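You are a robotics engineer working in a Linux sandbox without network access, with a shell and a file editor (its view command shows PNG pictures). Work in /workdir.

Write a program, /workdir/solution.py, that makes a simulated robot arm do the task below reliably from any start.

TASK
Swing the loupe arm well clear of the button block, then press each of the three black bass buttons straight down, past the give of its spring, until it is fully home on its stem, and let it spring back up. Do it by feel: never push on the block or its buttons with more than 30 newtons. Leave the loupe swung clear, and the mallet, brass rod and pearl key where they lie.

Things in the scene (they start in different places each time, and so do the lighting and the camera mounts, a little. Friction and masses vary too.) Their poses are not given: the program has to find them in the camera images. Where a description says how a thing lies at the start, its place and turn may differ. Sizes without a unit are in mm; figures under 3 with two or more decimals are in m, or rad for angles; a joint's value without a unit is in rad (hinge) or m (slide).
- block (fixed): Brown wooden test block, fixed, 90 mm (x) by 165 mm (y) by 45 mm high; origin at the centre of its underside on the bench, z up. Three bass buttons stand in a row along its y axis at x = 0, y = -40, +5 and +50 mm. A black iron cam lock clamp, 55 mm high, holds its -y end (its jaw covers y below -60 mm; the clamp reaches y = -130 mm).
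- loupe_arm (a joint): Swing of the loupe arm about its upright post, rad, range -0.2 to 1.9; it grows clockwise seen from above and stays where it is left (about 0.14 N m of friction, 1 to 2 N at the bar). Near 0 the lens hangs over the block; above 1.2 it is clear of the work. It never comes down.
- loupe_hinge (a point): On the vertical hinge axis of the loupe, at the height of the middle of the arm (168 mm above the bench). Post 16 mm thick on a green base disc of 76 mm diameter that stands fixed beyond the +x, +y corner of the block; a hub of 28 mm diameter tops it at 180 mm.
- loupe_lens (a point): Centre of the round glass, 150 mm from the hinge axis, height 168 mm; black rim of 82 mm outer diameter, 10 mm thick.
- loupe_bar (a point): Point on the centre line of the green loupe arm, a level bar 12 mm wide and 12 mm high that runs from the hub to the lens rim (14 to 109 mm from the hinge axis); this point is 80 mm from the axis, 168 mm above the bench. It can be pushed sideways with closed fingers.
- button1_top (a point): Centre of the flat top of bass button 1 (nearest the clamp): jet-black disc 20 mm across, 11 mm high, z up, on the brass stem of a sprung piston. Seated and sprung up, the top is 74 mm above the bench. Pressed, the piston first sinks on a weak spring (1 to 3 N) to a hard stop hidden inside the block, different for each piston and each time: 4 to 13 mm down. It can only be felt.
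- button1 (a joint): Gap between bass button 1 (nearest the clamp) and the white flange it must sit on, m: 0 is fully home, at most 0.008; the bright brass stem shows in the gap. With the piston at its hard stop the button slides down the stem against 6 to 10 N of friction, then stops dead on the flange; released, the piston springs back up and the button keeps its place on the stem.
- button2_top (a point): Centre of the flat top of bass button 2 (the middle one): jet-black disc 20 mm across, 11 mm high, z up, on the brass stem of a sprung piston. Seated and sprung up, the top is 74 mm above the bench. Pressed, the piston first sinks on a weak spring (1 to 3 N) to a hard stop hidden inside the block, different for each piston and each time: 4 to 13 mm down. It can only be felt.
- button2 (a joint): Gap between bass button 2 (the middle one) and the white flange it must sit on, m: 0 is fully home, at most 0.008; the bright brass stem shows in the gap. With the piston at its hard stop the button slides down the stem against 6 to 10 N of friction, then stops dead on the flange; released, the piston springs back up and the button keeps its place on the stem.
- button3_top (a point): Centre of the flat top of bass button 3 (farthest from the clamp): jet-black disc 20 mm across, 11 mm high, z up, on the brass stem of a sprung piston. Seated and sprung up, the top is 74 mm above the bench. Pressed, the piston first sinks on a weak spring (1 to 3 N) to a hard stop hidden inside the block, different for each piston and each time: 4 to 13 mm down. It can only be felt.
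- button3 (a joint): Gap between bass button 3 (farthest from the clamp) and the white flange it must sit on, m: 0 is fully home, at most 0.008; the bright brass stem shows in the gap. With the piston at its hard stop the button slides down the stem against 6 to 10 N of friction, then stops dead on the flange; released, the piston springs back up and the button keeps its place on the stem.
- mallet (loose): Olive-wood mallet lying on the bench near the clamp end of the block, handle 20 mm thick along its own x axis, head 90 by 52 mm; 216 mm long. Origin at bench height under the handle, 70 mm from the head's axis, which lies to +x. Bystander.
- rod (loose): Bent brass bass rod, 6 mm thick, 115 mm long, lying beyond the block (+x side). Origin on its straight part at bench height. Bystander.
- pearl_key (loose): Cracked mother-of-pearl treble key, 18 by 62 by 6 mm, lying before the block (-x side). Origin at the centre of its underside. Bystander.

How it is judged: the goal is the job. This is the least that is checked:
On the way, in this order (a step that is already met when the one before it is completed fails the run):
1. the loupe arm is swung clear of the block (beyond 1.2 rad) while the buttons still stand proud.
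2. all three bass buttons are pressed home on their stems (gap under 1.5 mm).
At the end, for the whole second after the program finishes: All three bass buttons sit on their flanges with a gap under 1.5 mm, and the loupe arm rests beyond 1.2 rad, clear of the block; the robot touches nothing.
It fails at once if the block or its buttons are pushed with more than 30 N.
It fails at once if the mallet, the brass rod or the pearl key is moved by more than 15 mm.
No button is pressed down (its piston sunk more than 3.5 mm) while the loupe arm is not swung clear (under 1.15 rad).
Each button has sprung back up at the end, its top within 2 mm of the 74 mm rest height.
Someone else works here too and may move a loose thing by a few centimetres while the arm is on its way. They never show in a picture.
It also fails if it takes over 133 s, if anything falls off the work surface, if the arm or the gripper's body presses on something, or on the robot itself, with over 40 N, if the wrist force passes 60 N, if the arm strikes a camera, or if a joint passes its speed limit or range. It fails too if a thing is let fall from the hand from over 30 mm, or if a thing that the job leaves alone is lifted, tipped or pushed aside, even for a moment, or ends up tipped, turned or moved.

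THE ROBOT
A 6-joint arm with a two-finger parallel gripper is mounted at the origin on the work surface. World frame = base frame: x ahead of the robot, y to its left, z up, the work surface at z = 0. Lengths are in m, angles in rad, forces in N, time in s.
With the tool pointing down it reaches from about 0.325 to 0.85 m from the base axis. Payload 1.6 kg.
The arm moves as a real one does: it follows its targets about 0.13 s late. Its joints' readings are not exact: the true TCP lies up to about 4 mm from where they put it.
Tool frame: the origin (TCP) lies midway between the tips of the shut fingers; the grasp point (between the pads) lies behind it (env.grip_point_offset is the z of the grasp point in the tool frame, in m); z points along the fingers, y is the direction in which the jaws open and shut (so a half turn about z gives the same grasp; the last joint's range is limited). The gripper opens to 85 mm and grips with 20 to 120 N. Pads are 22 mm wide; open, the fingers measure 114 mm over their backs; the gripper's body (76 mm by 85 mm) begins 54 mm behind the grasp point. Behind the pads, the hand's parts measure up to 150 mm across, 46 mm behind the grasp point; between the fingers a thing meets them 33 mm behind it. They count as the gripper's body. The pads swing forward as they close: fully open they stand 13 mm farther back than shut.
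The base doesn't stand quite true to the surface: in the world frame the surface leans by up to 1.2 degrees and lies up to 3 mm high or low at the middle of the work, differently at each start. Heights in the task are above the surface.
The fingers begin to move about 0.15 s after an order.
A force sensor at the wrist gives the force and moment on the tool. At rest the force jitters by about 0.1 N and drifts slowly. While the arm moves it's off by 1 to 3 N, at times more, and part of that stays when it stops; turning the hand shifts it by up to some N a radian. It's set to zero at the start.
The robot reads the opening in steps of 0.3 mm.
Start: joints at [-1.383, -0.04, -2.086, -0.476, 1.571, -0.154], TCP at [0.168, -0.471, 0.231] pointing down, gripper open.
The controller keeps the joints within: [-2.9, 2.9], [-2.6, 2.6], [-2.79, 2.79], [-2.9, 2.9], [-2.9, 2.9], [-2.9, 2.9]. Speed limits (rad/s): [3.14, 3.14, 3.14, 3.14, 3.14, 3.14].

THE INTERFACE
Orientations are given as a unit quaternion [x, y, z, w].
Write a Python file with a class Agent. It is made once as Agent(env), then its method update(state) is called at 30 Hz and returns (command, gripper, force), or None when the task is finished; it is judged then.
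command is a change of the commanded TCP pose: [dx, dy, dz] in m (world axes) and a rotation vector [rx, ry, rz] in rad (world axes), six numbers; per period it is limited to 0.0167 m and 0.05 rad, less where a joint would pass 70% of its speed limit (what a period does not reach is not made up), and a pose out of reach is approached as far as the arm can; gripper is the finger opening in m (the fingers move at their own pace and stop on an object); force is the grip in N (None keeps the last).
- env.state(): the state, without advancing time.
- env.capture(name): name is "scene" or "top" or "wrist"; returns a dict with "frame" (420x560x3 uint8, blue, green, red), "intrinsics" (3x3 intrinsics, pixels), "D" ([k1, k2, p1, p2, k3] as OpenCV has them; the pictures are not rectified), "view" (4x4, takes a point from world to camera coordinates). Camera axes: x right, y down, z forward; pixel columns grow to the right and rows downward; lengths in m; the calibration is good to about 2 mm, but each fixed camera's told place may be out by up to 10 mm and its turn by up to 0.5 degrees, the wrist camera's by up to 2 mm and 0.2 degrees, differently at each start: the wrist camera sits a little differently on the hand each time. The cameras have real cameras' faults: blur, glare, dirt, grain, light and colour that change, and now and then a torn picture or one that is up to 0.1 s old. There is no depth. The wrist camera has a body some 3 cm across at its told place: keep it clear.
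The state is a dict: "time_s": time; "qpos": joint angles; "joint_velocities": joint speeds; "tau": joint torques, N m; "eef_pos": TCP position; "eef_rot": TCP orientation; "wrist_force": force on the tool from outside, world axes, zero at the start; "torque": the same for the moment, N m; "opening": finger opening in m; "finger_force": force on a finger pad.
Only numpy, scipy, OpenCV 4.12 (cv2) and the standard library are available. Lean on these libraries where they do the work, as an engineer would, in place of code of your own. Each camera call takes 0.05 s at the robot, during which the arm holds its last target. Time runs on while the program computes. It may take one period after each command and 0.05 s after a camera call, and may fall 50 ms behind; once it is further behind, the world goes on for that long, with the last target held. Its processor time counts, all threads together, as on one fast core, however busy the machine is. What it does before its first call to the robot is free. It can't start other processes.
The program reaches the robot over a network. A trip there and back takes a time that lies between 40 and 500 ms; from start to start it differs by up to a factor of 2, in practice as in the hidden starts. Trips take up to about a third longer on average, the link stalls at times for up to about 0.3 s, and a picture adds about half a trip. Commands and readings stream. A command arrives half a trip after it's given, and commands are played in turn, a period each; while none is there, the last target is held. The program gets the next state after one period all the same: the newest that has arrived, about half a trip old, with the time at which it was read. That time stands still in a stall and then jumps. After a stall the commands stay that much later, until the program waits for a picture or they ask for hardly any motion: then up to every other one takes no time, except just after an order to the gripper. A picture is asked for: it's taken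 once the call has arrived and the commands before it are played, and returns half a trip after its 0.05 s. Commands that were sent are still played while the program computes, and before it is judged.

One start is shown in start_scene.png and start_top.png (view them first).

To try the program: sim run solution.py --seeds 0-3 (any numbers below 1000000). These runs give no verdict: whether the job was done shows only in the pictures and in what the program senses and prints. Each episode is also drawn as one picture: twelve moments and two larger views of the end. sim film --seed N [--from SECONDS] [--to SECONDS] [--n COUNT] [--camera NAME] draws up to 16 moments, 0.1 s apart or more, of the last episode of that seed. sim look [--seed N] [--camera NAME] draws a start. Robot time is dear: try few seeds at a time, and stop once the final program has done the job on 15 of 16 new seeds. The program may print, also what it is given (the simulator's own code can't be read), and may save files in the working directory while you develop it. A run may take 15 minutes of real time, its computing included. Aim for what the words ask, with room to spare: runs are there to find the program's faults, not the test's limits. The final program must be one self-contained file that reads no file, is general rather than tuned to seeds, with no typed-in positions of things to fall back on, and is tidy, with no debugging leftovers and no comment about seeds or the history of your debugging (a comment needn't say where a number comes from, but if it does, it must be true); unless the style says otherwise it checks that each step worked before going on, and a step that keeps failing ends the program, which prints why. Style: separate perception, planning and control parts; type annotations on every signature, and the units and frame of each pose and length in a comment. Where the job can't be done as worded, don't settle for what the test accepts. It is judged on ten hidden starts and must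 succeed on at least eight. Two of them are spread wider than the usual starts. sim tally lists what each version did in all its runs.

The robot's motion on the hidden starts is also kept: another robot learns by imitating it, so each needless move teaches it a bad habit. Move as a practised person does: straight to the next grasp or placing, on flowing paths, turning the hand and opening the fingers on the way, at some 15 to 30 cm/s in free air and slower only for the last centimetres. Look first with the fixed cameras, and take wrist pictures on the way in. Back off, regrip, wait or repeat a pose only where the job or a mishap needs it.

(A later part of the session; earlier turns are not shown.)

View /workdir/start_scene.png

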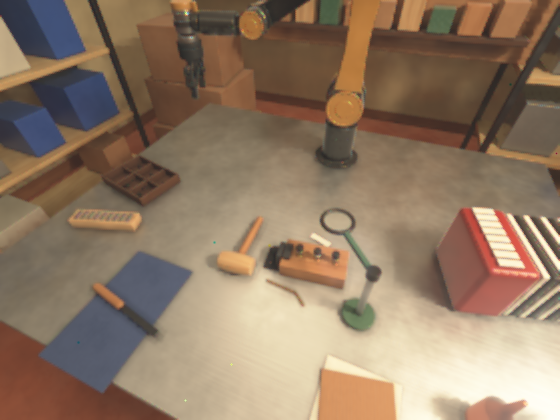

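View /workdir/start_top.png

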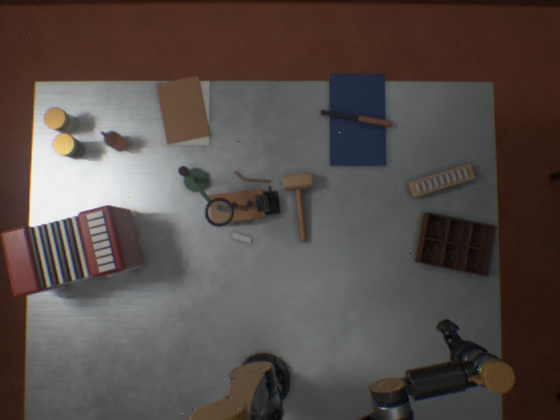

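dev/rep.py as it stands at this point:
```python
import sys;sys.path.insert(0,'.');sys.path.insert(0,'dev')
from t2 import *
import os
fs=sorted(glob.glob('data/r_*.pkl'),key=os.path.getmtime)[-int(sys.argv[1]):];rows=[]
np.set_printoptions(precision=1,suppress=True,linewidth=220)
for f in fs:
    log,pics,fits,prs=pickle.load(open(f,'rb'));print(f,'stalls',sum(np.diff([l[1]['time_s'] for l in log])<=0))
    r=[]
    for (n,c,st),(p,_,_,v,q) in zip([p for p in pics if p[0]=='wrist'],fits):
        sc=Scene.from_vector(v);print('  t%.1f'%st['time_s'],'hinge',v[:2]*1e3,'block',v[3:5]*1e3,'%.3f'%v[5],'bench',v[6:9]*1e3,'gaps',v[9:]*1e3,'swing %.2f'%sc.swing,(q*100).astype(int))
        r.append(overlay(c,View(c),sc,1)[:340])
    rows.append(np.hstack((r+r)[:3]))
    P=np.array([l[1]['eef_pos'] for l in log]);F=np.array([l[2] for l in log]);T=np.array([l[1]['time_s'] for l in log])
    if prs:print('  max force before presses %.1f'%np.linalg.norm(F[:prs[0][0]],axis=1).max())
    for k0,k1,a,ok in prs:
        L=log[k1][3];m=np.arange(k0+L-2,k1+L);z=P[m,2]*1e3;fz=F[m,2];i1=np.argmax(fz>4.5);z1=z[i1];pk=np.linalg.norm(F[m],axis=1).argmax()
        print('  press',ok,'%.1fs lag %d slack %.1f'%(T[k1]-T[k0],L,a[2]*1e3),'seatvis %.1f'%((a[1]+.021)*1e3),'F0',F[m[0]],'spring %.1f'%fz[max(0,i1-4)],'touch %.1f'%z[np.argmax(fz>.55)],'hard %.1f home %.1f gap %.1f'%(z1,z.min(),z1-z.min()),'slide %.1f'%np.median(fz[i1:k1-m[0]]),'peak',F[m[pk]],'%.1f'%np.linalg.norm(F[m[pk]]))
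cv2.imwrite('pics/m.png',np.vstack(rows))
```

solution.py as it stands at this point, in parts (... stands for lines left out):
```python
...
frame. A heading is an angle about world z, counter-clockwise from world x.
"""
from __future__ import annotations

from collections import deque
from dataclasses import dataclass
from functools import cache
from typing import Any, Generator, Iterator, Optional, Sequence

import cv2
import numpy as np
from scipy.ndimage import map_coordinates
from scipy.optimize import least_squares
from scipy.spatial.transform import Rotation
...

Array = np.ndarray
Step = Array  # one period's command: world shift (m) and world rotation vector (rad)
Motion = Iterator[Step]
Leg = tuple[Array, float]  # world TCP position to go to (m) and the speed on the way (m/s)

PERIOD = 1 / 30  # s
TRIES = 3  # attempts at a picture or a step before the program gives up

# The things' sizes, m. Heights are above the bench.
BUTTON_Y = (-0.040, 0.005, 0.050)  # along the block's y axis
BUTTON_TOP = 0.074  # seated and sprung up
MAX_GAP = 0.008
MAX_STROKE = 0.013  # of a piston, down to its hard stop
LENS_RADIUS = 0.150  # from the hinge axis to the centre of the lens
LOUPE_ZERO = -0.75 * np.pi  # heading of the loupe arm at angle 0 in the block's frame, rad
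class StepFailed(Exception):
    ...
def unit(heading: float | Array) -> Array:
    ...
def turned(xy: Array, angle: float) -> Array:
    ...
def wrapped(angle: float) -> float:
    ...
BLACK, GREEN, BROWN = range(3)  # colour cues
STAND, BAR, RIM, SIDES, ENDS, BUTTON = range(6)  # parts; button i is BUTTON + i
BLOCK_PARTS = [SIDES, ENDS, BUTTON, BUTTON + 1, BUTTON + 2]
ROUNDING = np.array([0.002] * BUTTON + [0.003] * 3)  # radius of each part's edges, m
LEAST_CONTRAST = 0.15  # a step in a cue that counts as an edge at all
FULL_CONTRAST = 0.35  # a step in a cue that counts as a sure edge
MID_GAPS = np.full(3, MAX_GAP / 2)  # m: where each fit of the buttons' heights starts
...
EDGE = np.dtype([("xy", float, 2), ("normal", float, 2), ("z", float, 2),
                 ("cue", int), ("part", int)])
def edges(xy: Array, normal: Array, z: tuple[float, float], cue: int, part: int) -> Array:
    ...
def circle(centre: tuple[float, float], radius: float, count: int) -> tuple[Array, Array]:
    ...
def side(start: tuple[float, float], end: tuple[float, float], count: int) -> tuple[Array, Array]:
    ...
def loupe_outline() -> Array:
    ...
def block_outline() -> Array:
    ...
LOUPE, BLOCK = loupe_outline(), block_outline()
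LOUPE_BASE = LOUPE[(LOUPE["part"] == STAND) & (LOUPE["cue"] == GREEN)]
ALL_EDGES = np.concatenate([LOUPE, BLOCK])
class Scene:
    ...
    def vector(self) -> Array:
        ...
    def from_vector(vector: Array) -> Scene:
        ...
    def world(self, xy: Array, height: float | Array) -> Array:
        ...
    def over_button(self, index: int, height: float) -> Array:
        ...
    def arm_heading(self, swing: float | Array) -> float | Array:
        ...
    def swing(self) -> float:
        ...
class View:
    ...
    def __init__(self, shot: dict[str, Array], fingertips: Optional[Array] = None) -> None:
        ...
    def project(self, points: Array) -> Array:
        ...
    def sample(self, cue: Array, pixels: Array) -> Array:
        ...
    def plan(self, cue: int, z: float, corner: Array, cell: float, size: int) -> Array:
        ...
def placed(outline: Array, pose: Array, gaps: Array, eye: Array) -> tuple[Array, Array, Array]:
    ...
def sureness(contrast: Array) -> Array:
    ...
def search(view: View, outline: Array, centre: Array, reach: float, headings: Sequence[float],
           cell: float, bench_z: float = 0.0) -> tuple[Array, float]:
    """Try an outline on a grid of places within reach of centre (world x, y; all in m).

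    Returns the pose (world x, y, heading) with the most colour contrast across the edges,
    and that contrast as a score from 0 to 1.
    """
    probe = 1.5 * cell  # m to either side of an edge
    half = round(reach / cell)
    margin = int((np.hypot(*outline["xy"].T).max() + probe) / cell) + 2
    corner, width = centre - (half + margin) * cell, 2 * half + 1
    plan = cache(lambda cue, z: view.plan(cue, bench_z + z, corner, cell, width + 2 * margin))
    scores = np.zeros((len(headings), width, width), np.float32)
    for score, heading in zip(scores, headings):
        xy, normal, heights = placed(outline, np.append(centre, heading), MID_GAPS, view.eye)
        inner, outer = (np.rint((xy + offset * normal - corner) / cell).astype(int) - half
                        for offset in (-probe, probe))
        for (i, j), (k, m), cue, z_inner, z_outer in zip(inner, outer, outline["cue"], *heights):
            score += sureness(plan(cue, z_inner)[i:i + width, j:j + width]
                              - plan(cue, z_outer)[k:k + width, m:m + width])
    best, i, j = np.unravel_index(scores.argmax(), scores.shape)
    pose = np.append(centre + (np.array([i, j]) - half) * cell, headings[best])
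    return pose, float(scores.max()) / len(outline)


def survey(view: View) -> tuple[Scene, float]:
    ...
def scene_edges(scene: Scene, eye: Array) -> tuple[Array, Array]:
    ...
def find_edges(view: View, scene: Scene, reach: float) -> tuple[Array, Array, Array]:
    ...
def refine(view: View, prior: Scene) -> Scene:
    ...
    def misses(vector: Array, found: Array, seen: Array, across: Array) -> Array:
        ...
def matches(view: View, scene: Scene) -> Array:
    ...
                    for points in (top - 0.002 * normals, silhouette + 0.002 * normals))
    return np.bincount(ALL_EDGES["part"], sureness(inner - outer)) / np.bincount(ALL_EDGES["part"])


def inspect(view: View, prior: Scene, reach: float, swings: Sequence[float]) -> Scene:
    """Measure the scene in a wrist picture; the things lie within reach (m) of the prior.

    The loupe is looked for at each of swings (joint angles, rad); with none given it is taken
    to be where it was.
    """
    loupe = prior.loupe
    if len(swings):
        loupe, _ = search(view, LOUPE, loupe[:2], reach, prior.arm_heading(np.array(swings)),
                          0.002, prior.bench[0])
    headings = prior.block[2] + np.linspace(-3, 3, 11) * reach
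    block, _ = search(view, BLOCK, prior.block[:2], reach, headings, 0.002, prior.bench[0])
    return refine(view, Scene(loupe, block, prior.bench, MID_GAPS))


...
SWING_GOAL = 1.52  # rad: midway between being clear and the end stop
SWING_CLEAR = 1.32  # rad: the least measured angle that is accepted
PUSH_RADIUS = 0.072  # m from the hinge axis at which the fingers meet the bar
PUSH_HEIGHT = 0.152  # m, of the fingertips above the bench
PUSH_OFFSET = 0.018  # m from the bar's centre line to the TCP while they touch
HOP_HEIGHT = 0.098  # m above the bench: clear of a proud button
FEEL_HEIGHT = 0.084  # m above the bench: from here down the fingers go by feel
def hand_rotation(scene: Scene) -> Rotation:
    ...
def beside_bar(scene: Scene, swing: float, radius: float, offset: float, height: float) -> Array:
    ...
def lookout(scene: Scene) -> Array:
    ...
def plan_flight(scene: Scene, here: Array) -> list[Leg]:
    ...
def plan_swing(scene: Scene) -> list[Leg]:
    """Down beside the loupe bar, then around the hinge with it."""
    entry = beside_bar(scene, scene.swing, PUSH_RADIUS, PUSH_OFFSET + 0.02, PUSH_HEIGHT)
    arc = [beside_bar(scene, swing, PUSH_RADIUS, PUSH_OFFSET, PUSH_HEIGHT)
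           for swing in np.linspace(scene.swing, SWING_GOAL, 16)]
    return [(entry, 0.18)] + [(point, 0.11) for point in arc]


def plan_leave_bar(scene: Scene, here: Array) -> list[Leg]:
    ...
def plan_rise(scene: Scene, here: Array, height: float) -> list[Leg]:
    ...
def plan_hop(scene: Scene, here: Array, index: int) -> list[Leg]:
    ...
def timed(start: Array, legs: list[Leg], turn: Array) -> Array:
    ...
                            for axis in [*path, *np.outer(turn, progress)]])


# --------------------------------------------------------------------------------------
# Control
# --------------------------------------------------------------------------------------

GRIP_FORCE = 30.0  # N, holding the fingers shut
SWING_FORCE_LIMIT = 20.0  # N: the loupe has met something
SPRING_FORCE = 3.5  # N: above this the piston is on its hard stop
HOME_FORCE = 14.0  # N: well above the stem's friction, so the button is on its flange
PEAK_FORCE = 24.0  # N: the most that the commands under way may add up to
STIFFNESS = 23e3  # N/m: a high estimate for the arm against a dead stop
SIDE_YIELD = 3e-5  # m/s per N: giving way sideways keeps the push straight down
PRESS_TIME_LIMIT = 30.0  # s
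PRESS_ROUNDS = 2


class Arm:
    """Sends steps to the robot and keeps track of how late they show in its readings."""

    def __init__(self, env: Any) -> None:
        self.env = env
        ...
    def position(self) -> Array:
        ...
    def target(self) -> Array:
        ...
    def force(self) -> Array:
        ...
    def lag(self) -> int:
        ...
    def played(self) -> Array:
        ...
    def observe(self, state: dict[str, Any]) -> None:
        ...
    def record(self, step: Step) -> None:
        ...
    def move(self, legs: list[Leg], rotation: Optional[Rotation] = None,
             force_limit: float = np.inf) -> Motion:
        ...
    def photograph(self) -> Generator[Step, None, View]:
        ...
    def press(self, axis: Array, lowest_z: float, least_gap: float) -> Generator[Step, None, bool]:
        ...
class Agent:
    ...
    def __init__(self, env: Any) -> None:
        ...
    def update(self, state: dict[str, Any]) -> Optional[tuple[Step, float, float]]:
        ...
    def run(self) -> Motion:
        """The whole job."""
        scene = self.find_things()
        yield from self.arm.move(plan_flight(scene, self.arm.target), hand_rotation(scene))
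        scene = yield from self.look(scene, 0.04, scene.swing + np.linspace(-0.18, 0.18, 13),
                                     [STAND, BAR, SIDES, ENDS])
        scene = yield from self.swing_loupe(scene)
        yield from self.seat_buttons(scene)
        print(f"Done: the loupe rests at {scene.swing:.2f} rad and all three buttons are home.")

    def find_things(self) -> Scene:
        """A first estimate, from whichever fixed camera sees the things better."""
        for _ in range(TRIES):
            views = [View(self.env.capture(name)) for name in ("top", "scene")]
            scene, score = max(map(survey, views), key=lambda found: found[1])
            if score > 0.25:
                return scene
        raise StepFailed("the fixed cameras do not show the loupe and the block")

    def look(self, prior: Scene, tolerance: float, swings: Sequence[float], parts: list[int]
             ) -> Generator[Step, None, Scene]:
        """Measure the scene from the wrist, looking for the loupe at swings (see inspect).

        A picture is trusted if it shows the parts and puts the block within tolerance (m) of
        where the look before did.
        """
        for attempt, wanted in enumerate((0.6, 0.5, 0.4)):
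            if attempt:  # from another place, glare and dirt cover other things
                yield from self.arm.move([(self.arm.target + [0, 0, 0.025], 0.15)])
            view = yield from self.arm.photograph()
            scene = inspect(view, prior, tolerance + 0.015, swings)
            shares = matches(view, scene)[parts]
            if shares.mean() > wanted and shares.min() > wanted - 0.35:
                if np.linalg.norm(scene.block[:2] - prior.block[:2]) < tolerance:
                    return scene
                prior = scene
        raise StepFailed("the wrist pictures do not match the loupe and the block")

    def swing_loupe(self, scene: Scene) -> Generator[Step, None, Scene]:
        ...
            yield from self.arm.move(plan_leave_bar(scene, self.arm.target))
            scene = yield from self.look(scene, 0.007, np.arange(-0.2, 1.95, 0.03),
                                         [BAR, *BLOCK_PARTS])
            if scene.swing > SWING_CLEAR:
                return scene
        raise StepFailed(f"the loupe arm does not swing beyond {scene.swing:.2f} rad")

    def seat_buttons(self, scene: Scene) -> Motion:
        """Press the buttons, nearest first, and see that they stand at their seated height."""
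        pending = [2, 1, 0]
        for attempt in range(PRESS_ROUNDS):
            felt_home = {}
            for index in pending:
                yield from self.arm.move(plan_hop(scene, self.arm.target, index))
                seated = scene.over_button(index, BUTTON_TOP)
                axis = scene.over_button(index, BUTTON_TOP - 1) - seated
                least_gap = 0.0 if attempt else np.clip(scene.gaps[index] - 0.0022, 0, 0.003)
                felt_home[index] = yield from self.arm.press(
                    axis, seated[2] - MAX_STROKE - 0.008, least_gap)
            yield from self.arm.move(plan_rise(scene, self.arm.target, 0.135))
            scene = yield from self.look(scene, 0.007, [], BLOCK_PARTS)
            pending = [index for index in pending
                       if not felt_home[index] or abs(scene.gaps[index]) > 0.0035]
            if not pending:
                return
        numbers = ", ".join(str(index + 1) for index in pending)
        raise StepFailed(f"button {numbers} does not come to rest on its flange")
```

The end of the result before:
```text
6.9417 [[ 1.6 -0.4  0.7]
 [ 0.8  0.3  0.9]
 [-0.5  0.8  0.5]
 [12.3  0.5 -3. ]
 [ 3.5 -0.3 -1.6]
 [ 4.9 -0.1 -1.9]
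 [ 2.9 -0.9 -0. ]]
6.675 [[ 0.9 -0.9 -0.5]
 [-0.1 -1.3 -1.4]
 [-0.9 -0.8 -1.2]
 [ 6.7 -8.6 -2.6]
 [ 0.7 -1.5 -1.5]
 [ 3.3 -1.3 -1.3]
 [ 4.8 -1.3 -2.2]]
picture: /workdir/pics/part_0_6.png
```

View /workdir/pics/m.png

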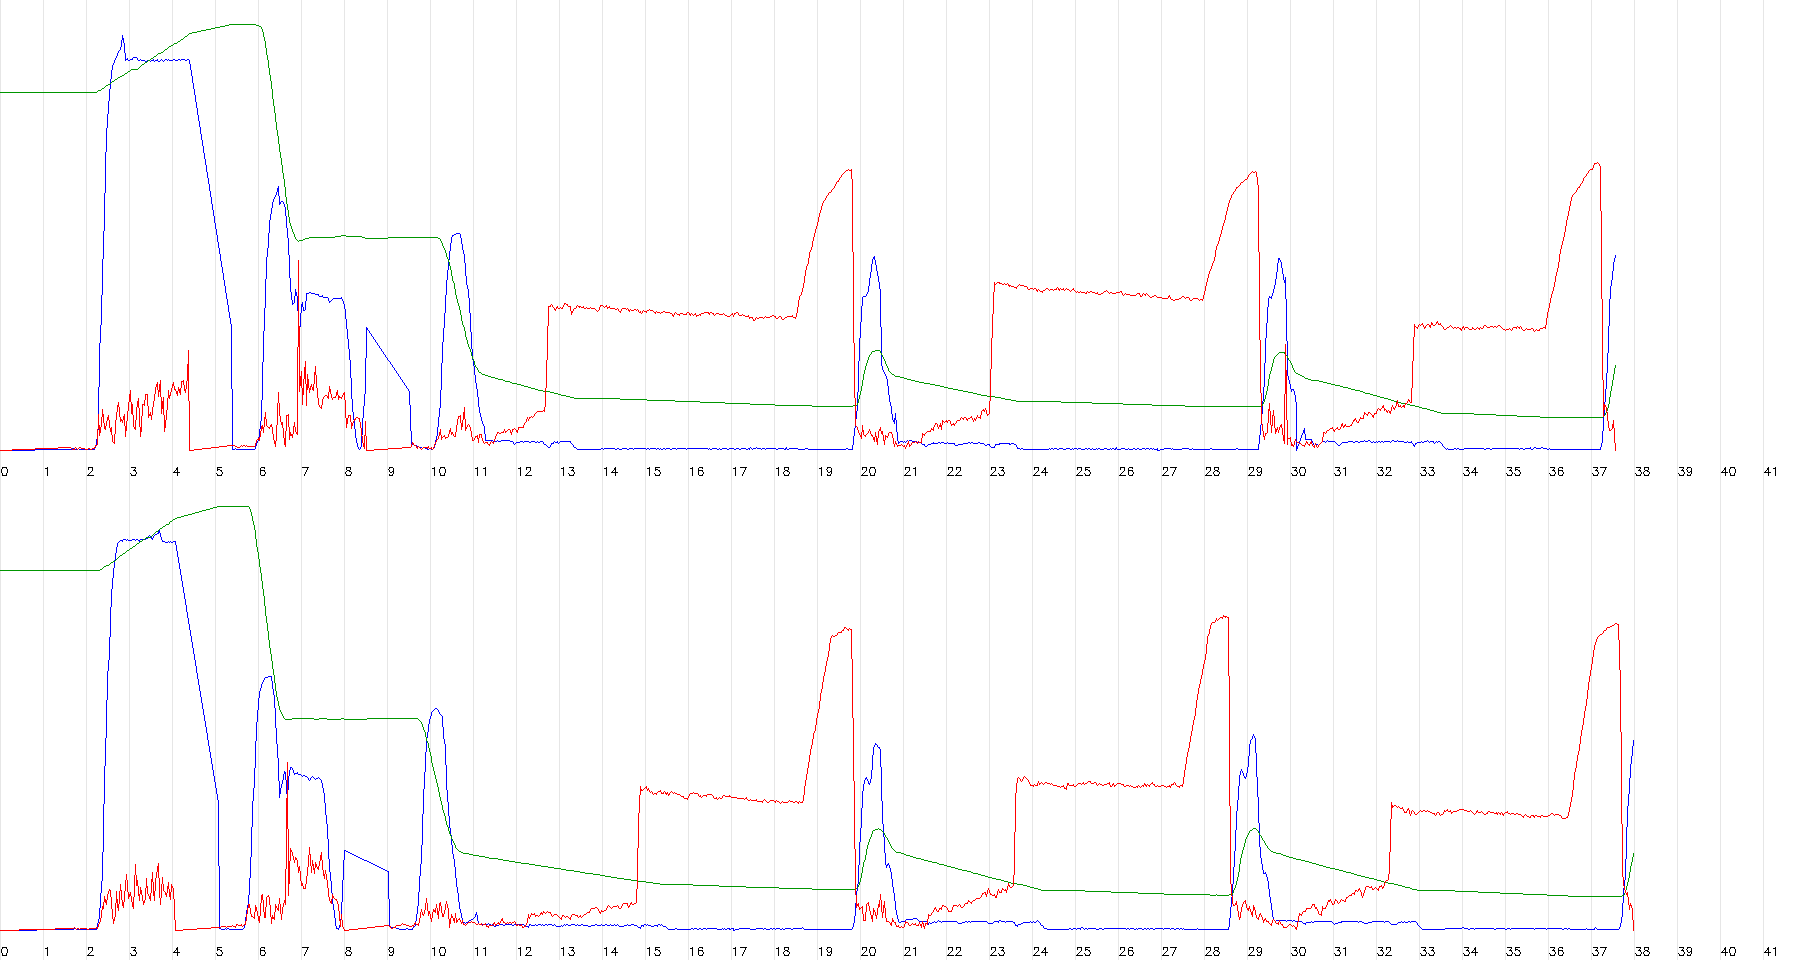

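```bash
cd /workdir; python3 - <<'E'
s=open('solution.py').read()
def rep(a,b):
    global s
    assert s.count(a)==1,a
    s=s.replace(a,b)
rep('''    return [(entry, 0.18)] + [(point, 0.11) for point in arc]''','''    return [(entry, 0.18), (arc[1], 0.055)] + [(point, 0.12) for point in arc[2:]]''')
rep("Down beside the loupe bar, then around the hinge with it.","Down beside the loupe bar, gently onto it, then around the hinge with it.")
rep('''    plan = cache(lambda cue, z: view.plan(cue, bench_z + z, corner, cell, width + 2 * margin))
''','''
    @cache
    def plan(cue: int, height: float) -> Array:
        """A cue over the searched area at a height (m) above the bench, itself at world bench_z."""
        return view.plan(cue, bench_z + height, corner, cell, width + 2 * margin)

''')
rep("key=lambda found: found[1]","key=itemgetter(1)")
rep("from typing","from operator import itemgetter\nfrom typing")
rep('''with none given it is taken
    to be where it was.''','''with none given the fit
    starts from where it was.''')
rep("TRIES = 3  # attempts at a picture or a step before the program gives up","TRIES = 3  # attempts at finding the things or swinging the loupe before giving up")
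rep('''        yield from self.seat_buttons(scene)
        print(f"Done: the loupe rests at {scene.swing:.2f} rad and all three buttons are home.")
''','''        seated = yield from self.seat_buttons(scene)
        print(f"Done: the loupe rests at {scene.swing:.2f} rad and all three buttons stopped dead.",
              f"Their tops stand {np.round(1e3 * (BUTTON_TOP + seated.gaps), 1)} mm high",
              f"(before: {np.round(1e3 * (BUTTON_TOP + scene.gaps), 1)}).")
''')
rep('''    def seat_buttons(self, scene: Scene) -> Motion:
        """Press the buttons, nearest first, and see that they stand at their seated height."""''','''    def seat_buttons(self, scene: Scene) -> Generator[Step, None, Scene]:
        """Press the buttons, nearest first, and see that they spring back to their seated height.

        Returns the scene as then seen.
        """''')
rep('''            if not pending:
                return
''','''            if not pending:
                return scene
''')
rep('''                least_gap = 0.0 if attempt''','''                # Only part of the gap seen is counted on, and none on a button pressed before.
                least_gap = 0.0 if attempt''')
rep("PRESS_ROUNDS = 2\n","PRESS_ROUNDS = 2  # presses of one button before giving up\nSEATED_TOLERANCE = 0.0035  # m, on a button's height in the last picture\n")
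rep("> 0.0035]","> SEATED_TOLERANCE]")
rep("        for attempt, wanted in enumerate((0.6, 0.5, 0.4)):","        for attempt, wanted in enumerate(WANTED_MATCH):")
rep("GRIP_FORCE = 30.0","WANTED_MATCH = (0.6, 0.5, 0.4)  # share of the outline that a picture and its retakes must show\nGRIP_FORCE = 30.0")
rep("N: the loupe has met something","N: above this the loupe has met something")
open('solution.py','w').write(s)
E
awk 'length>100' solution.py; cat solution.py
cat solution.py dev/logtail.py > dev/faulty.py; cat >> dev/faulty.py <<'E'
_ps=plan_swing;_n=[0,0];_p2=Arm.press
def plan_swing(sc):
    _n[0]+=1;l=_ps(sc);return l[:8] if _n[0]==1 else l
def _fp(self,*a):
    _n[1]+=1
    if _n[1]==2: return True
    return (yield from _p2(self,*a))
Arm.press=_fp
E
sim run dev/faulty.py --seeds 7; python3 dev/rep.py 1
```

```text
"""Swing the loupe clear of the button block, then press the three bass buttons home by feel.

Lengths are in m, angles in rad, forces in N and times in s. "World" is the robot's base
frame. A heading is an angle about world z, counter-clockwise from world x.
"""
from __future__ import annotations

from collections import deque
from dataclasses import dataclass
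from functools import cache
from operator import itemgetter
from typing import Any, Generator, Iterator, Optional, Sequence

import cv2
import numpy as np
from scipy.ndimage import map_coordinates
from scipy.optimize import least_squares
from scipy.spatial.transform import Rotation

cv2.setNumThreads(1)

Array = np.ndarray
Step = Array  # one period's command: world shift (m) and world rotation vector (rad)
Motion = Iterator[Step]
Leg = tuple[Array, float]  # world TCP position to go to (m) and the speed on the way (m/s)

PERIOD = 1 / 30  # s
TRIES = 3  # attempts at finding the things or swinging the loupe before giving up

# The things' sizes, m. Heights are above the bench.
BUTTON_Y = (-0.040, 0.005, 0.050)  # along the block's y axis
BUTTON_TOP = 0.074  # seated and sprung up
MAX_GAP = 0.008
MAX_STROKE = 0.013  # of a piston, down to its hard stop
LENS_RADIUS = 0.150  # from the hinge axis to the centre of the lens
LOUPE_ZERO = -0.75 * np.pi  # heading of the loupe arm at angle 0 in the block's frame, rad


class StepFailed(Exception):
    """A step of the job could not be done; the message says why."""


def unit(heading: float | Array) -> Array:
    """Level unit vector(s) of the given heading(s), rad."""
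    return np.stack([np.cos(heading), np.sin(heading)], axis=-1)


def turned(xy: Array, angle: float) -> Array:
    """Level vectors turned counter-clockwise by angle, rad."""
    return xy @ np.array([unit(angle), unit(angle + np.pi / 2)])


def wrapped(angle: float) -> float:
    """The same angle within -pi..pi, rad."""
    return (angle + np.pi) % (2 * np.pi) - np.pi


# --------------------------------------------------------------------------------------
# Perception
# --------------------------------------------------------------------------------------

BLACK, GREEN, BROWN = range(3)  # colour cues
STAND, BAR, RIM, SIDES, ENDS, BUTTON = range(6)  # parts; button i is BUTTON + i
BLOCK_PARTS = [SIDES, ENDS, BUTTON, BUTTON + 1, BUTTON + 2]
ROUNDING = np.array([0.002] * BUTTON + [0.003] * 3)  # radius of each part's edges, m
LEAST_CONTRAST = 0.15  # a step in a cue that counts as an edge at all
FULL_CONTRAST = 0.35  # a step in a cue that counts as a sure edge
MID_GAPS = np.full(3, MAX_GAP / 2)  # m: where each fit of the buttons' heights starts

# A point on the edge of an upright solid: place (m) and outward normal in the thing's own
# frame, the heights (m) of the solid's underside and top, its colour cue and its part.
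EDGE = np.dtype([("xy", float, 2), ("normal", float, 2), ("z", float, 2),
                 ("cue", int), ("part", int)])


def edges(xy: Array, normal: Array, z: tuple[float, float], cue: int, part: int) -> Array:
    """Pack points (m, the thing's frame) and their normals as EDGE records."""
    out = np.zeros(len(xy), EDGE)
    out["xy"], out["normal"], out["z"], out["cue"], out["part"] = xy, normal, z, cue, part
    return out


def circle(centre: tuple[float, float], radius: float, count: int) -> tuple[Array, Array]:
    """Points and outward normals of a circle (m, the thing's frame)."""
    normal = unit((np.arange(count) + 0.5) * 2 * np.pi / count)
    return centre + radius * normal, normal


def side(start: tuple[float, float], end: tuple[float, float], count: int) -> tuple[Array, Array]:
    """Points and normal of a straight side, the solid on its left (m, the thing's frame)."""
    dx, dy = np.subtract(end, start)
    return np.linspace(start, end, count), np.array([dy, -dx]) / np.hypot(dx, dy)


def loupe_outline() -> Array:
    """The loupe: origin on the bench under the hinge, x along the arm, m."""
    glass, outward = circle((LENS_RADIUS, 0), 0.034, 20)
    return np.concatenate([
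        edges(*circle((0, 0), 0.038, 24), (0, 0.012), GREEN, STAND),
        edges(*circle((0, 0), 0.014, 14), (0.158, 0.180), BLACK, STAND),
        edges(*side((0.022, -0.006), (0.104, -0.006), 16), (0.162, 0.174), GREEN, BAR),
        edges(*side((0.104, 0.006), (0.022, 0.006), 16), (0.162, 0.174), GREEN, BAR),
        edges(*circle((LENS_RADIUS, 0), 0.041, 20), (0.163, 0.173), BLACK, RIM),
        edges(glass, -outward, (0.163, 0.173), BLACK, RIM)])


def block_outline() -> Array:
    """The block, the clamp's jaw and the seated buttons in the block's frame, m."""
    wood, jaw, cap = (0, 0.045), (0.045, 0.055), (BUTTON_TOP - 0.011, BUTTON_TOP)
    return np.concatenate([
        edges(*side((0.045, -0.078), (0.045, 0.078), 20), wood, BROWN, SIDES),
        edges(*side((-0.045, 0.078), (-0.045, -0.078), 20), wood, BROWN, SIDES),
        edges(*side((0.040, 0.0825), (-0.040, 0.0825), 20), wood, BROWN, ENDS),
        edges(*side((0.032, -0.0825), (0.041, -0.0825), 4), wood, BROWN, ENDS),
        edges(*side((-0.041, -0.0825), (-0.032, -0.0825), 4), wood, BROWN, ENDS),
        edges(*side((0.020, -0.060), (-0.020, -0.060), 10), jaw, BLACK, ENDS),
        *(edges(*circle((0, y), 0.010, 16), cap, BLACK, BUTTON + i)
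          for i, y in enumerate(BUTTON_Y))])


LOUPE, BLOCK = loupe_outline(), block_outline()
LOUPE_BASE = LOUPE[(LOUPE["part"] == STAND) & (LOUPE["cue"] == GREEN)]
ALL_EDGES = np.concatenate([LOUPE, BLOCK])


@dataclass(frozen=True)
class Scene:
    """Where the things are."""

    loupe: Array  # world x, y of the hinge's foot (m) and heading of the arm (rad)
    block: Array  # world x, y of the block's origin (m) and heading of its x axis (rad)
    bench: Array  # world z of the bench under the block (m) and its slopes dz/dx, dz/dy
    gaps: Array  # how far each button's top stands above its seated height, m

    def vector(self) -> Array:
        """All the figures in one row, as from_vector takes them."""
        return np.concatenate([self.loupe, self.block, self.bench, self.gaps])

    @staticmethod
    def from_vector(vector: Array) -> Scene:
        """The scene whose vector() is given."""
        return Scene(*vector.reshape(4, 3))

    def world(self, xy: Array, height: float | Array) -> Array:
        """World position (m) of points at a height above the bench places xy (world, m)."""
        slope = self.bench[1:]
        z = self.bench[0] + (xy - self.block[:2]) @ slope + height
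        return np.concatenate([xy - np.multiply.outer(height, slope), z[..., None]], axis=-1)

    def over_button(self, index: int, height: float) -> Array:
        """World position (m) on a button's axis at a height (m) above the bench."""
        xy = self.block[:2] + turned(np.array([0, BUTTON_Y[index]]), self.block[2])
        return self.world(xy, height)

    def arm_heading(self, swing: float | Array) -> float | Array:
        """World heading (rad) that the loupe arm has at the joint angle swing, rad."""
        return self.block[2] + LOUPE_ZERO - swing

    @property
    def swing(self) -> float:
        """The loupe arm's joint angle, rad, clockwise."""
        return wrapped(self.arm_heading(0.0) - self.loupe[2])


class View:
    """One rectified picture as maps of how black, green and brown each pixel is."""

    def __init__(self, shot: dict[str, Array], fingertips: Optional[Array] = None) -> None:
        """For a wrist picture, fingertips is the world TCP position (m): the hand is masked."""
        self.projection = shot["intrinsics"] @ shot["view"][:3]  # world (m) to pixels
        self.eye = np.linalg.inv(shot["view"])[:3, 3]  # world, m
        frame = cv2.undistort(shot["frame"], shot["intrinsics"], shot["D"])
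        frame = cv2.GaussianBlur(frame.astype(np.float32), (0, 0), 0.8)
        logs = np.log(frame + 0.08 * np.median(frame[::4, ::4]) + 1)
        logs -= np.median(logs[::4, ::4], axis=(0, 1))  # the bench fills the picture and is grey
        b, g, r = cv2.split(logs)
        green = 2.0 * np.clip(np.minimum(g - r, 3 * (g - b)), 0, 0.5)
        brown = 1.5 * np.clip(r - (g + b) / 2, 0, 0.7)
        self.cues = np.stack([-(b + g + r) / 3 - green - brown, green, brown])
        if fingertips is not None:
            column, row = self.project(fingertips).astype(int)
            self.cues[:, row - 22:, column - 40:column + 40] = np.nan
            self.cues[:, row + 35:] = np.nan

    def project(self, points: Array) -> Array:
        """Pixel column and row of world points, m."""
        image = points @ self.projection[:, :3].T + self.projection[:, 3]
        return image[..., :2] / image[..., 2:]

    def sample(self, cue: Array, pixels: Array) -> Array:
        """Cue values at pixel positions; NaN where the scene is not visible."""
        return map_coordinates(self.cues, np.broadcast_arrays(cue, pixels[..., 1], pixels[..., 0]),
                               order=1, cval=np.nan)

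    def plan(self, cue: int, z: float, corner: Array, cell: float, size: int) -> Array:
        """A cue on the level plane at world z, as a grid [x, y] of cells from corner (world, m)."""
        grid = np.array([[0, cell, corner[0]], [cell, 0, corner[1]], [0, 0, z], [0, 0, 1]])
        return cv2.warpPerspective(self.cues[cue], self.projection @ grid, (size, size),
                                   flags=cv2.INTER_LINEAR | cv2.WARP_INVERSE_MAP,
                                   borderValue=np.nan)


def placed(outline: Array, pose: Array, gaps: Array, eye: Array) -> tuple[Array, Array, Array]:
    """Bench places (world, m), normals and heights (m) of an outline as seen from eye (world, m).

    pose is the thing's world x, y (m) and heading (rad). The heights come in two rows, the top
    face's and the silhouette's: they differ where a side wall is in view, and a wall may show
    its own colour or mirror the bench.
    """
    xy = pose[:2] + turned(outline["xy"], pose[2])
    normal = turned(outline["normal"], pose[2])
    towards_eye = np.sum((eye[:2] - xy) * normal, axis=1)
    bottom, top = outline["z"].T + np.append(np.zeros(BUTTON), gaps)[outline["part"]]
    # A line of sight that grazes a rounded edge passes inside the sharp corner.
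    lean = np.arctan2(np.abs(towards_eye), eye[2] - top)
    inset = ROUNDING[outline["part"]] * (1 + np.tan(lean) - 1 / np.cos(lean))
    heights = np.stack([top, np.where(towards_eye > 0, bottom, top)])
    return xy - inset[:, None] * normal, normal, heights


def sureness(contrast: Array) -> Array:
    """From 0 to 1, how surely cue steps are edges; an unseen one counts as none."""
    return np.fmin(np.fmax(contrast / FULL_CONTRAST, 0), 1)


def search(view: View, outline: Array, centre: Array, reach: float, headings: Sequence[float],
           cell: float, bench_z: float = 0.0) -> tuple[Array, float]:
    """Try an outline on a grid of places within reach of centre (world x, y; all in m).

    Returns the pose (world x, y, heading) with the most colour contrast across the edges,
    and that contrast as a score from 0 to 1.
    """
    probe = 1.5 * cell  # m to either side of an edge
    half = round(reach / cell)
    margin = int((np.hypot(*outline["xy"].T).max() + probe) / cell) + 2
    corner, width = centre - (half + margin) * cell, 2 * half + 1

    @cache
    def plan(cue: int, height: float) -> Array:
        """A cue over the searched area at a height (m) above the bench, itself at world bench_z."""
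        return view.plan(cue, bench_z + height, corner, cell, width + 2 * margin)

    scores = np.zeros((len(headings), width, width), np.float32)
    for score, heading in zip(scores, headings):
        xy, normal, heights = placed(outline, np.append(centre, heading), MID_GAPS, view.eye)
        inner, outer = (np.rint((xy + offset * normal - corner) / cell).astype(int) - half
                        for offset in (-probe, probe))
        for (i, j), (k, m), cue, z_inner, z_outer in zip(inner, outer, outline["cue"], *heights):
            score += sureness(plan(cue, z_inner)[i:i + width, j:j + width]
                              - plan(cue, z_outer)[k:k + width, m:m + width])
    best, i, j = np.unravel_index(scores.argmax(), scores.shape)
    pose = np.append(centre + (np.array([i, j]) - half) * cell, headings[best])
    return pose, float(scores.max()) / len(outline)


def survey(view: View) -> tuple[Scene, float]:
    """Find loupe and block anywhere before the robot in a fixed camera's picture, with a score."""
    middle_of_reach = np.array([(0.325 + 0.85) / 2, 0.0])  # world, m
    base, _ = search(view, LOUPE_BASE, middle_of_reach, 0.45, [0.0], 0.004)
    loupe, loupe_score = search(view, LOUPE, base[:2], 0.0075, np.arange(-np.pi, np.pi, 0.05),
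                                0.0025)
    # The loupe arm starts near its zero, with the lens over the block.
    lens = loupe[:2] + LENS_RADIUS * unit(loupe[2])
    headings = loupe[2] - LOUPE_ZERO + np.arange(-0.7, 0.7, 0.05)
    block, block_score = search(view, BLOCK, lens, 0.065, headings, 0.0025)
    scene = Scene(loupe, block, np.zeros(3), MID_GAPS)
    return scene, min(loupe_score, block_score)


def scene_edges(scene: Scene, eye: Array) -> tuple[Array, Array]:
    """World points (m) of ALL_EDGES in the two rows of placed, and their level normals."""
    loupe = placed(LOUPE, scene.loupe, scene.gaps, eye)
    block = placed(BLOCK, scene.block, scene.gaps, eye)
    xy, normal, heights = (np.concatenate(pair, axis=axis)
                           for *pair, axis in zip(loupe, block, (0, 0, 1)))
    return scene.world(xy, heights), np.pad(normal, ((0, 0), (0, 1)))


def find_edges(view: View, scene: Scene, reach: float) -> tuple[Array, Array, Array]:
    """The strongest colour step within reach (m) across each of scene_edges.

    Returns where there is one, and for those its pixel and the edge's normal in the picture.
    """
    spacing, span = 0.00025, 6  # m between samples; samples over which a step is taken
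    points, normals = scene_edges(scene, view.eye)
    count = round(reach / spacing) + span // 2
    offsets = np.arange(-count, count + 1) * spacing
    pixels = view.project(points[:, :, None] + offsets[:, None] * normals[:, None])
    profile = view.sample(ALL_EDGES["cue"][:, None], pixels)
    drop = profile[..., :-span] - profile[..., span:]
    found = drop.max(axis=-1) > LEAST_CONTRAST
    seen = pixels[found][np.arange(found.sum()), drop[found].argmax(axis=1) + span // 2]
    along = view.project(points + spacing * np.cross(normals, [0, 0, 1])) - view.project(points)
    across = turned(along[found], np.pi / 2)
    return found, seen, across / np.linalg.norm(across, axis=1, keepdims=True)


def refine(view: View, prior: Scene) -> Scene:
    """Fit the whole scene to the edges of a wrist picture, starting within some 4 mm of them."""
    spread = Scene(np.array([0.01, 0.01, 0.1]), np.array([0.01, 0.01, 0.1]),
                   np.array([0.003, 0.008, 0.008]), np.full(3, 0.005)).vector()
< truncated lines 302-372 >
...lan_flight(scene: Scene, here: Array) -> list[Leg]:
    """From here (world, m) to the lookout: straight, but bent around the robot's base."""
    least_radius = 0.38  # m from the base axis
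    points = np.linspace(here, lookout(scene), 20)[1:]
    points[:-1, :2] *= np.maximum(1, least_radius / np.hypot(*points[:-1, :2].T))[:, None]
    return [(point, 0.28) for point in points]


def plan_swing(scene: Scene) -> list[Leg]:
    """Down beside the loupe bar, gently onto it, then around the hinge with it."""
    entry = beside_bar(scene, scene.swing, PUSH_RADIUS, PUSH_OFFSET + 0.02, PUSH_HEIGHT)
    arc = [beside_bar(scene, swing, PUSH_RADIUS, PUSH_OFFSET, PUSH_HEIGHT)
           for swing in np.linspace(scene.swing, SWING_GOAL, 16)]
    return [(entry, 0.18), (arc[1], 0.055)] + [(point, 0.12) for point in arc[2:]]


def plan_leave_bar(scene: Scene, here: Array) -> list[Leg]:
    """From here (world, m) part of the way to the buttons, with them and the bar in view."""
    return [(here + 0.4 * (scene.over_button(2, PUSH_HEIGHT) - here), 0.15)]


def plan_rise(scene: Scene, here: Array, height: float) -> list[Leg]:
    """Straight up from here (world, m) to at least a height (m) above the bench."""
    return [(np.append(here[:2], max(here[2], scene.world(here[:2], height)[2])), 0.15)]


def plan_hop(scene: Scene, here: Array, index: int) -> list[Leg]:
    """From here (world, m) over to a button and down its axis to where feeling begins."""
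    return plan_rise(scene, here, HOP_HEIGHT) + [(scene.over_button(index, HOP_HEIGHT), 0.16),
                                                 (scene.over_button(index, FEEL_HEIGHT), 0.06)]


def timed(start: Array, legs: list[Leg], turn: Array) -> Array:
    """One Step a period along legs from start (world, m), turning by turn (world, rad) on the way.

    A moving average rounds the corners and ramps the speed up and down.
    """
    points = np.array([start] + [point for point, _ in legs])
    durations = np.linalg.norm(np.diff(points, axis=0), axis=1) / [speed for _, speed in legs]
    times = np.append(0, np.cumsum(durations + 1e-6))
    fastest_turn = 1.2  # rad/s
    duration = max(times[-1], np.linalg.norm(turn) / fastest_turn)
    progress = np.linspace(0, 1, int(duration / PERIOD) + 2)
    path = [np.interp(progress * times[-1], times, axis) for axis in points.T]
    window = np.hanning(14)[1:-1]
    return np.column_stack([np.convolve(np.diff(axis), window / window.sum())
                            for axis in [*path, *np.outer(turn, progress)]])


# --------------------------------------------------------------------------------------
# Control
# --------------------------------------------------------------------------------------

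WANTED_MATCH = (0.6, 0.5, 0.4)  # share of the outline that a picture and its retakes must show
GRIP_FORCE = 30.0  # N, holding the fingers shut
SWING_FORCE_LIMIT = 20.0  # N: above this the loupe has met something
SPRING_FORCE = 3.5  # N: above this the piston is on its hard stop
HOME_FORCE = 14.0  # N: well above the stem's friction, so the button is on its flange
PEAK_FORCE = 24.0  # N: the most that the commands under way may add up to
STIFFNESS = 23e3  # N/m: a high estimate for the arm against a dead stop
SIDE_YIELD = 3e-5  # m/s per N: giving way sideways keeps the push straight down
PRESS_TIME_LIMIT = 30.0  # s
PRESS_ROUNDS = 2  # presses of one button before giving up
SEATED_TOLERANCE = 0.0035  # m, on a button's height in the last picture


class Arm:
    """Sends steps to the robot and keeps track of how late they show in its readings."""

    def __init__(self, env: Any) -> None:
        self.env = env
        self.state = env.state()
        self.rotation = Rotation.from_quat(self.state["eef_rot"])  # commanded, world
        self.targets = deque([self.position], maxlen=45)  # commanded TCP by period; world, m
        self.lags = deque([round(1 / PERIOD)], maxlen=5)  # periods from command to reading
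        self.backlog = 0.0  # periods by which stalls of the link still delay the commands
        self.force_zero = np.zeros(3)  # world, N

    @property
    def position(self) -> Array:
        """The TCP in the newest reading; world, m."""
        return np.array(self.state["eef_pos"])

    @property
    def target(self) -> Array:
        """The TCP once every command has been played; world, m."""
        return self.targets[-1]

    @property
    def force(self) -> Array:
        """Force on the tool in the newest reading; world, N."""
        return self.state["wrist_force"] - self.force_zero

    @property
    def lag(self) -> int:
        """Periods of commands that the newest reading does not show yet."""
        return max(self.lags) + int(np.ceil(self.backlog)) + 1

    @property
    def played(self) -> Array:
        """The commanded TCP to which the newest reading belongs; world, m."""
        return self.targets[max(0, len(self.targets) - 1 - self.lag)]

    def observe(self, state: dict[str, Any]) -> None:
        """Take in a reading. In a brisk move, where it lies on the commanded path gives the lag."""
        before, self.state = self.state, state
        elapsed = state["time_s"] - before["time_s"]
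        self.backlog = self.backlog + 1 if elapsed <= 0 else max(0.0, self.backlog - 0.2)
        if np.linalg.norm(self.position - before["eef_pos"]) > 0.05 * elapsed > 0:
            distances = np.linalg.norm(np.array(self.targets)[::-1] - self.position, axis=1)
            self.lags.append(int(distances.argmin()))

    def record(self, step: Step) -> None:
        """Note a step that is being sent."""
        self.targets.append(self.target + step[:3])
        self.rotation = Rotation.from_rotvec(step[3:]) * self.rotation

    def move(self, legs: list[Leg], rotation: Optional[Rotation] = None,
             force_limit: float = np.inf) -> Motion:
        """Follow legs, turning to rotation (world) on the way; stop early at force_limit, N."""
        turn = np.zeros(3) if rotation is None else (rotation * self.rotation.inv()).as_rotvec()
        for step in timed(self.target, legs, turn):
            if np.linalg.norm(self.force) > force_limit:
                return
            yield step

    def photograph(self) -> Generator[Step, None, View]:
        """Take a wrist picture at rest in free air, and zero the force and position errors."""
        yield from np.zeros((4, 6))
        shot = self.env.capture("wrist")
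        self.state = self.env.state()
        self.targets.extend([self.position] * self.targets.maxlen)
        self.force_zero = np.array(self.state["wrist_force"])
        return View(shot, self.position)

    def press(self, axis: Array, lowest_z: float, least_gap: float) -> Generator[Step, None, bool]:
        """Push along axis (world unit vector) until the button stops dead; say whether it did.

        The readings come late, so the commands run ahead of them only as far as a dead stop
        could take without passing PEAK_FORCE. While the piston is still on its spring they may
        run least_gap (m) farther, since the button has that far to slide at the least.
        The push is given up at the world height lowest_z, m.
        """
        start = floor = self.target[2]  # floor: world z to which the commands may go, m
        on_spring, firm_readings = True, 0
        for period in range(round(PRESS_TIME_LIMIT / PERIOD)):
            arrived = period >= self.lag  # until then the readings show the way here
            force, played = (self.force, self.played[2]) if arrived else (np.zeros(3), start)
            on_spring = on_spring and force[2] < SPRING_FORCE
            firm_readings = firm_readings + 1 if force[2] > HOME_FORCE else 0
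            if firm_readings == 2:
                return True
            if played < lowest_z:
                return False
            lead = max(0.0, PEAK_FORCE - np.linalg.norm(force)) / STIFFNESS + on_spring * least_gap
            floor = min(floor, played - lead)
            step = np.zeros(6)
            step[:3] = axis * min(self.target[2] - floor, lead / self.lag)
            if not on_spring:
                step[:2] += SIDE_YIELD * PERIOD * force[:2]
            yield step
        return False


class Agent:
    """Does the job step by step and checks each step before the next."""

    def __init__(self, env: Any) -> None:
        self.env = env
        self.arm = Arm(env)
        self.job = self.run()

    def update(self, state: dict[str, Any]) -> Optional[tuple[Step, float, float]]:
        """The next (step, finger opening in m, grip in N), or None at the end."""
        self.arm.observe(state)
        try:
            step = next(self.job)
        except StopIteration:
            return None
        except StepFailed as failure:
            print(f"Stopped: {failure}.")
            return None
        self.arm.record(step)
        return step, 0.0, GRIP_FORCE

    def run(self) -> Motion:
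        """The whole job."""
        scene = self.find_things()
        yield from self.arm.move(plan_flight(scene, self.arm.target), hand_rotation(scene))
        scene = yield from self.look(scene, 0.04, scene.swing + np.linspace(-0.18, 0.18, 13),
                                     [STAND, BAR, SIDES, ENDS])
        scene = yield from self.swing_loupe(scene)
        seated = yield from self.seat_buttons(scene)
        print(f"Done: the loupe rests at {scene.swing:.2f} rad and all three buttons stopped dead.",
              f"Their tops stand {np.round(1e3 * (BUTTON_TOP + seated.gaps), 1)} mm high",
              f"(before: {np.round(1e3 * (BUTTON_TOP + scene.gaps), 1)}).")

    def find_things(self) -> Scene:
        """A first estimate, from whichever fixed camera sees the things better."""
        for _ in range(TRIES):
            views = [View(self.env.capture(name)) for name in ("top", "scene")]
            scene, score = max(map(survey, views), key=itemgetter(1))
            if score > 0.25:
                return scene
        raise StepFailed("the fixed cameras do not show the loupe and the block")

    def look(self, prior: Scene, tolerance: float, swings: Sequence[float], parts: list[int]
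             ) -> Generator[Step, None, Scene]:
        """Measure the scene from the wrist, looking for the loupe at swings (see inspect).

        A picture is trusted if it shows the parts and puts the block within tolerance (m) of
        where the look before did.
        """
        for attempt, wanted in enumerate(WANTED_MATCH):
            if attempt:  # from another place, glare and dirt cover other things
                yield from self.arm.move([(self.arm.target + [0, 0, 0.025], 0.15)])
            view = yield from self.arm.photograph()
            scene = inspect(view, prior, tolerance + 0.015, swings)
            shares = matches(view, scene)[parts]
            if shares.mean() > wanted and shares.min() > wanted - 0.35:
                if np.linalg.norm(scene.block[:2] - prior.block[:2]) < tolerance:
                    return scene
                prior = scene
        raise StepFailed("the wrist pictures do not match the loupe and the block")

    def swing_loupe(self, scene: Scene) -> Generator[Step, None, Scene]:
        """Push the loupe arm aside and see that it is clear; returns the scene as then seen."""
        for attempt in range(TRIES):
            if attempt:
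                yield from self.arm.move(plan_rise(scene, self.arm.target, 0.22)
                                         + [(lookout(scene), 0.2)])
            yield from self.arm.move(plan_swing(scene), force_limit=SWING_FORCE_LIMIT)
            yield from self.arm.move(plan_leave_bar(scene, self.arm.target))
            scene = yield from self.look(scene, 0.007, np.arange(-0.2, 1.95, 0.03),
                                         [BAR, *BLOCK_PARTS])
            if scene.swing > SWING_CLEAR:
                return scene
        raise StepFailed(f"the loupe arm does not swing beyond {scene.swing:.2f} rad")

    def seat_buttons(self, scene: Scene) -> Generator[Step, None, Scene]:
        """Press the buttons, nearest first, and see that they spring back to their seated height.

        Returns the scene as then seen.
        """
        pending = [2, 1, 0]
        for attempt in range(PRESS_ROUNDS):
            felt_home = {}
            for index in pending:
                yield from self.arm.move(plan_hop(scene, self.arm.target, index))
                seated = scene.over_button(index, BUTTON_TOP)
                axis = scene.over_button(index, BUTTON_TOP - 1) - seated
                # Only part of the gap seen is counted on, and none on a button pressed before.
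                least_gap = 0.0 if attempt else np.clip(scene.gaps[index] - 0.0022, 0, 0.003)
                felt_home[index] = yield from self.arm.press(
                    axis, seated[2] - MAX_STROKE - 0.008, least_gap)
            yield from self.arm.move(plan_rise(scene, self.arm.target, 0.135))
            scene = yield from self.look(scene, 0.007, [], BLOCK_PARTS)
            pending = [index for index in pending
                       if not felt_home[index] or abs(scene.gaps[index]) > SEATED_TOLERANCE]
            if not pending:
                return scene
        numbers = ", ".join(str(index + 1) for index in pending)
        raise StepFailed(f"button {numbers} does not come to rest on its flange")
seed 7: ran (49.9 s, 0.93 s of it while the program computed)
  peaks (forces smoothed over 0.04 s; joint_speed as a share of its limit): {'wrist_N': 18.51, 'joint_speed': 0.2}
  printed:
    Done: the loupe rests at 1.54 rad and all three buttons stopped dead. Their tops stand [73.6 73.6 74.1] mm high (before: [78.2 79.8 79.4]).
    47ff9
seed 7 drawn, picture: /workdir/pics/film_31_7.png
1 run
data/r_47ff9.pkl stalls 14
  t4.7 hinge [669.9 163.6] block [548.9  55.6] -0.170 bench [ 2.6  4.9 23.8] gaps [4.2 8.4 7.7] swing -0.16 [66 58 26 65 78 81 37 37]
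  t7.9 hinge [671.1 161.4] block [549.5  54.2] -0.153 bench [4.1 5.  8.5] gaps [4.3 5.5 5.3] swing 0.66 [ 86  54   0  92  76  72 100 100]
  t12.6 hinge [671.3 161.5] block [549.1  54.5] -0.156 bench [ 3.   8.3 13.7] gaps [4.2 5.8 5.4] swing 1.54 [ 80  34   0 100  92  65 100 100]
  t33.2 hinge [671.2 160.5] block [549.6  55.9] -0.161 bench [ 3.3  7.1 18.4] gaps [0.1 5.9 1.5] swing 1.34 [18  0  0 76 27 95 98 60]
  t48.3 hinge [671.8 160.8] block [549.9  55. ] -0.158 bench [ 4.  10.3 10. ] gaps [-0.4 -0.4  0.1] swing 1.46 [ 36   0   0  84  82 100  96  96]
  max force before presses 8.7
  press True 7.8s lag 15 slack 3.0 seatvis 77.8 F0 [ 0.7 -5.3  1.2] spring 3.5 touch 88.2 hard 72.7 home 67.4 gap 5.3 slide 9.1 peak [-7.8 -1.2 16.6] 18.4
  press True 7.9s lag 15 slack 2.0 seatvis 76.4 F0 [ 1.  -4.9  1.6] spring 3.3 touch 86.8 hard 70.6 home 66.8 gap 3.8 slide 8.2 peak [-8.4 -1.5 16.5] 18.6
  press True 12.5s lag 15 slack 0.0 seatvis 77.4 F0 [-0.2  0.1  0.2] spring 2.7 touch 84.8 hard 77.2 home 71.7 gap 5.5 slide 8.8 peak [-8.8  0.6 16.2] 18.4
```

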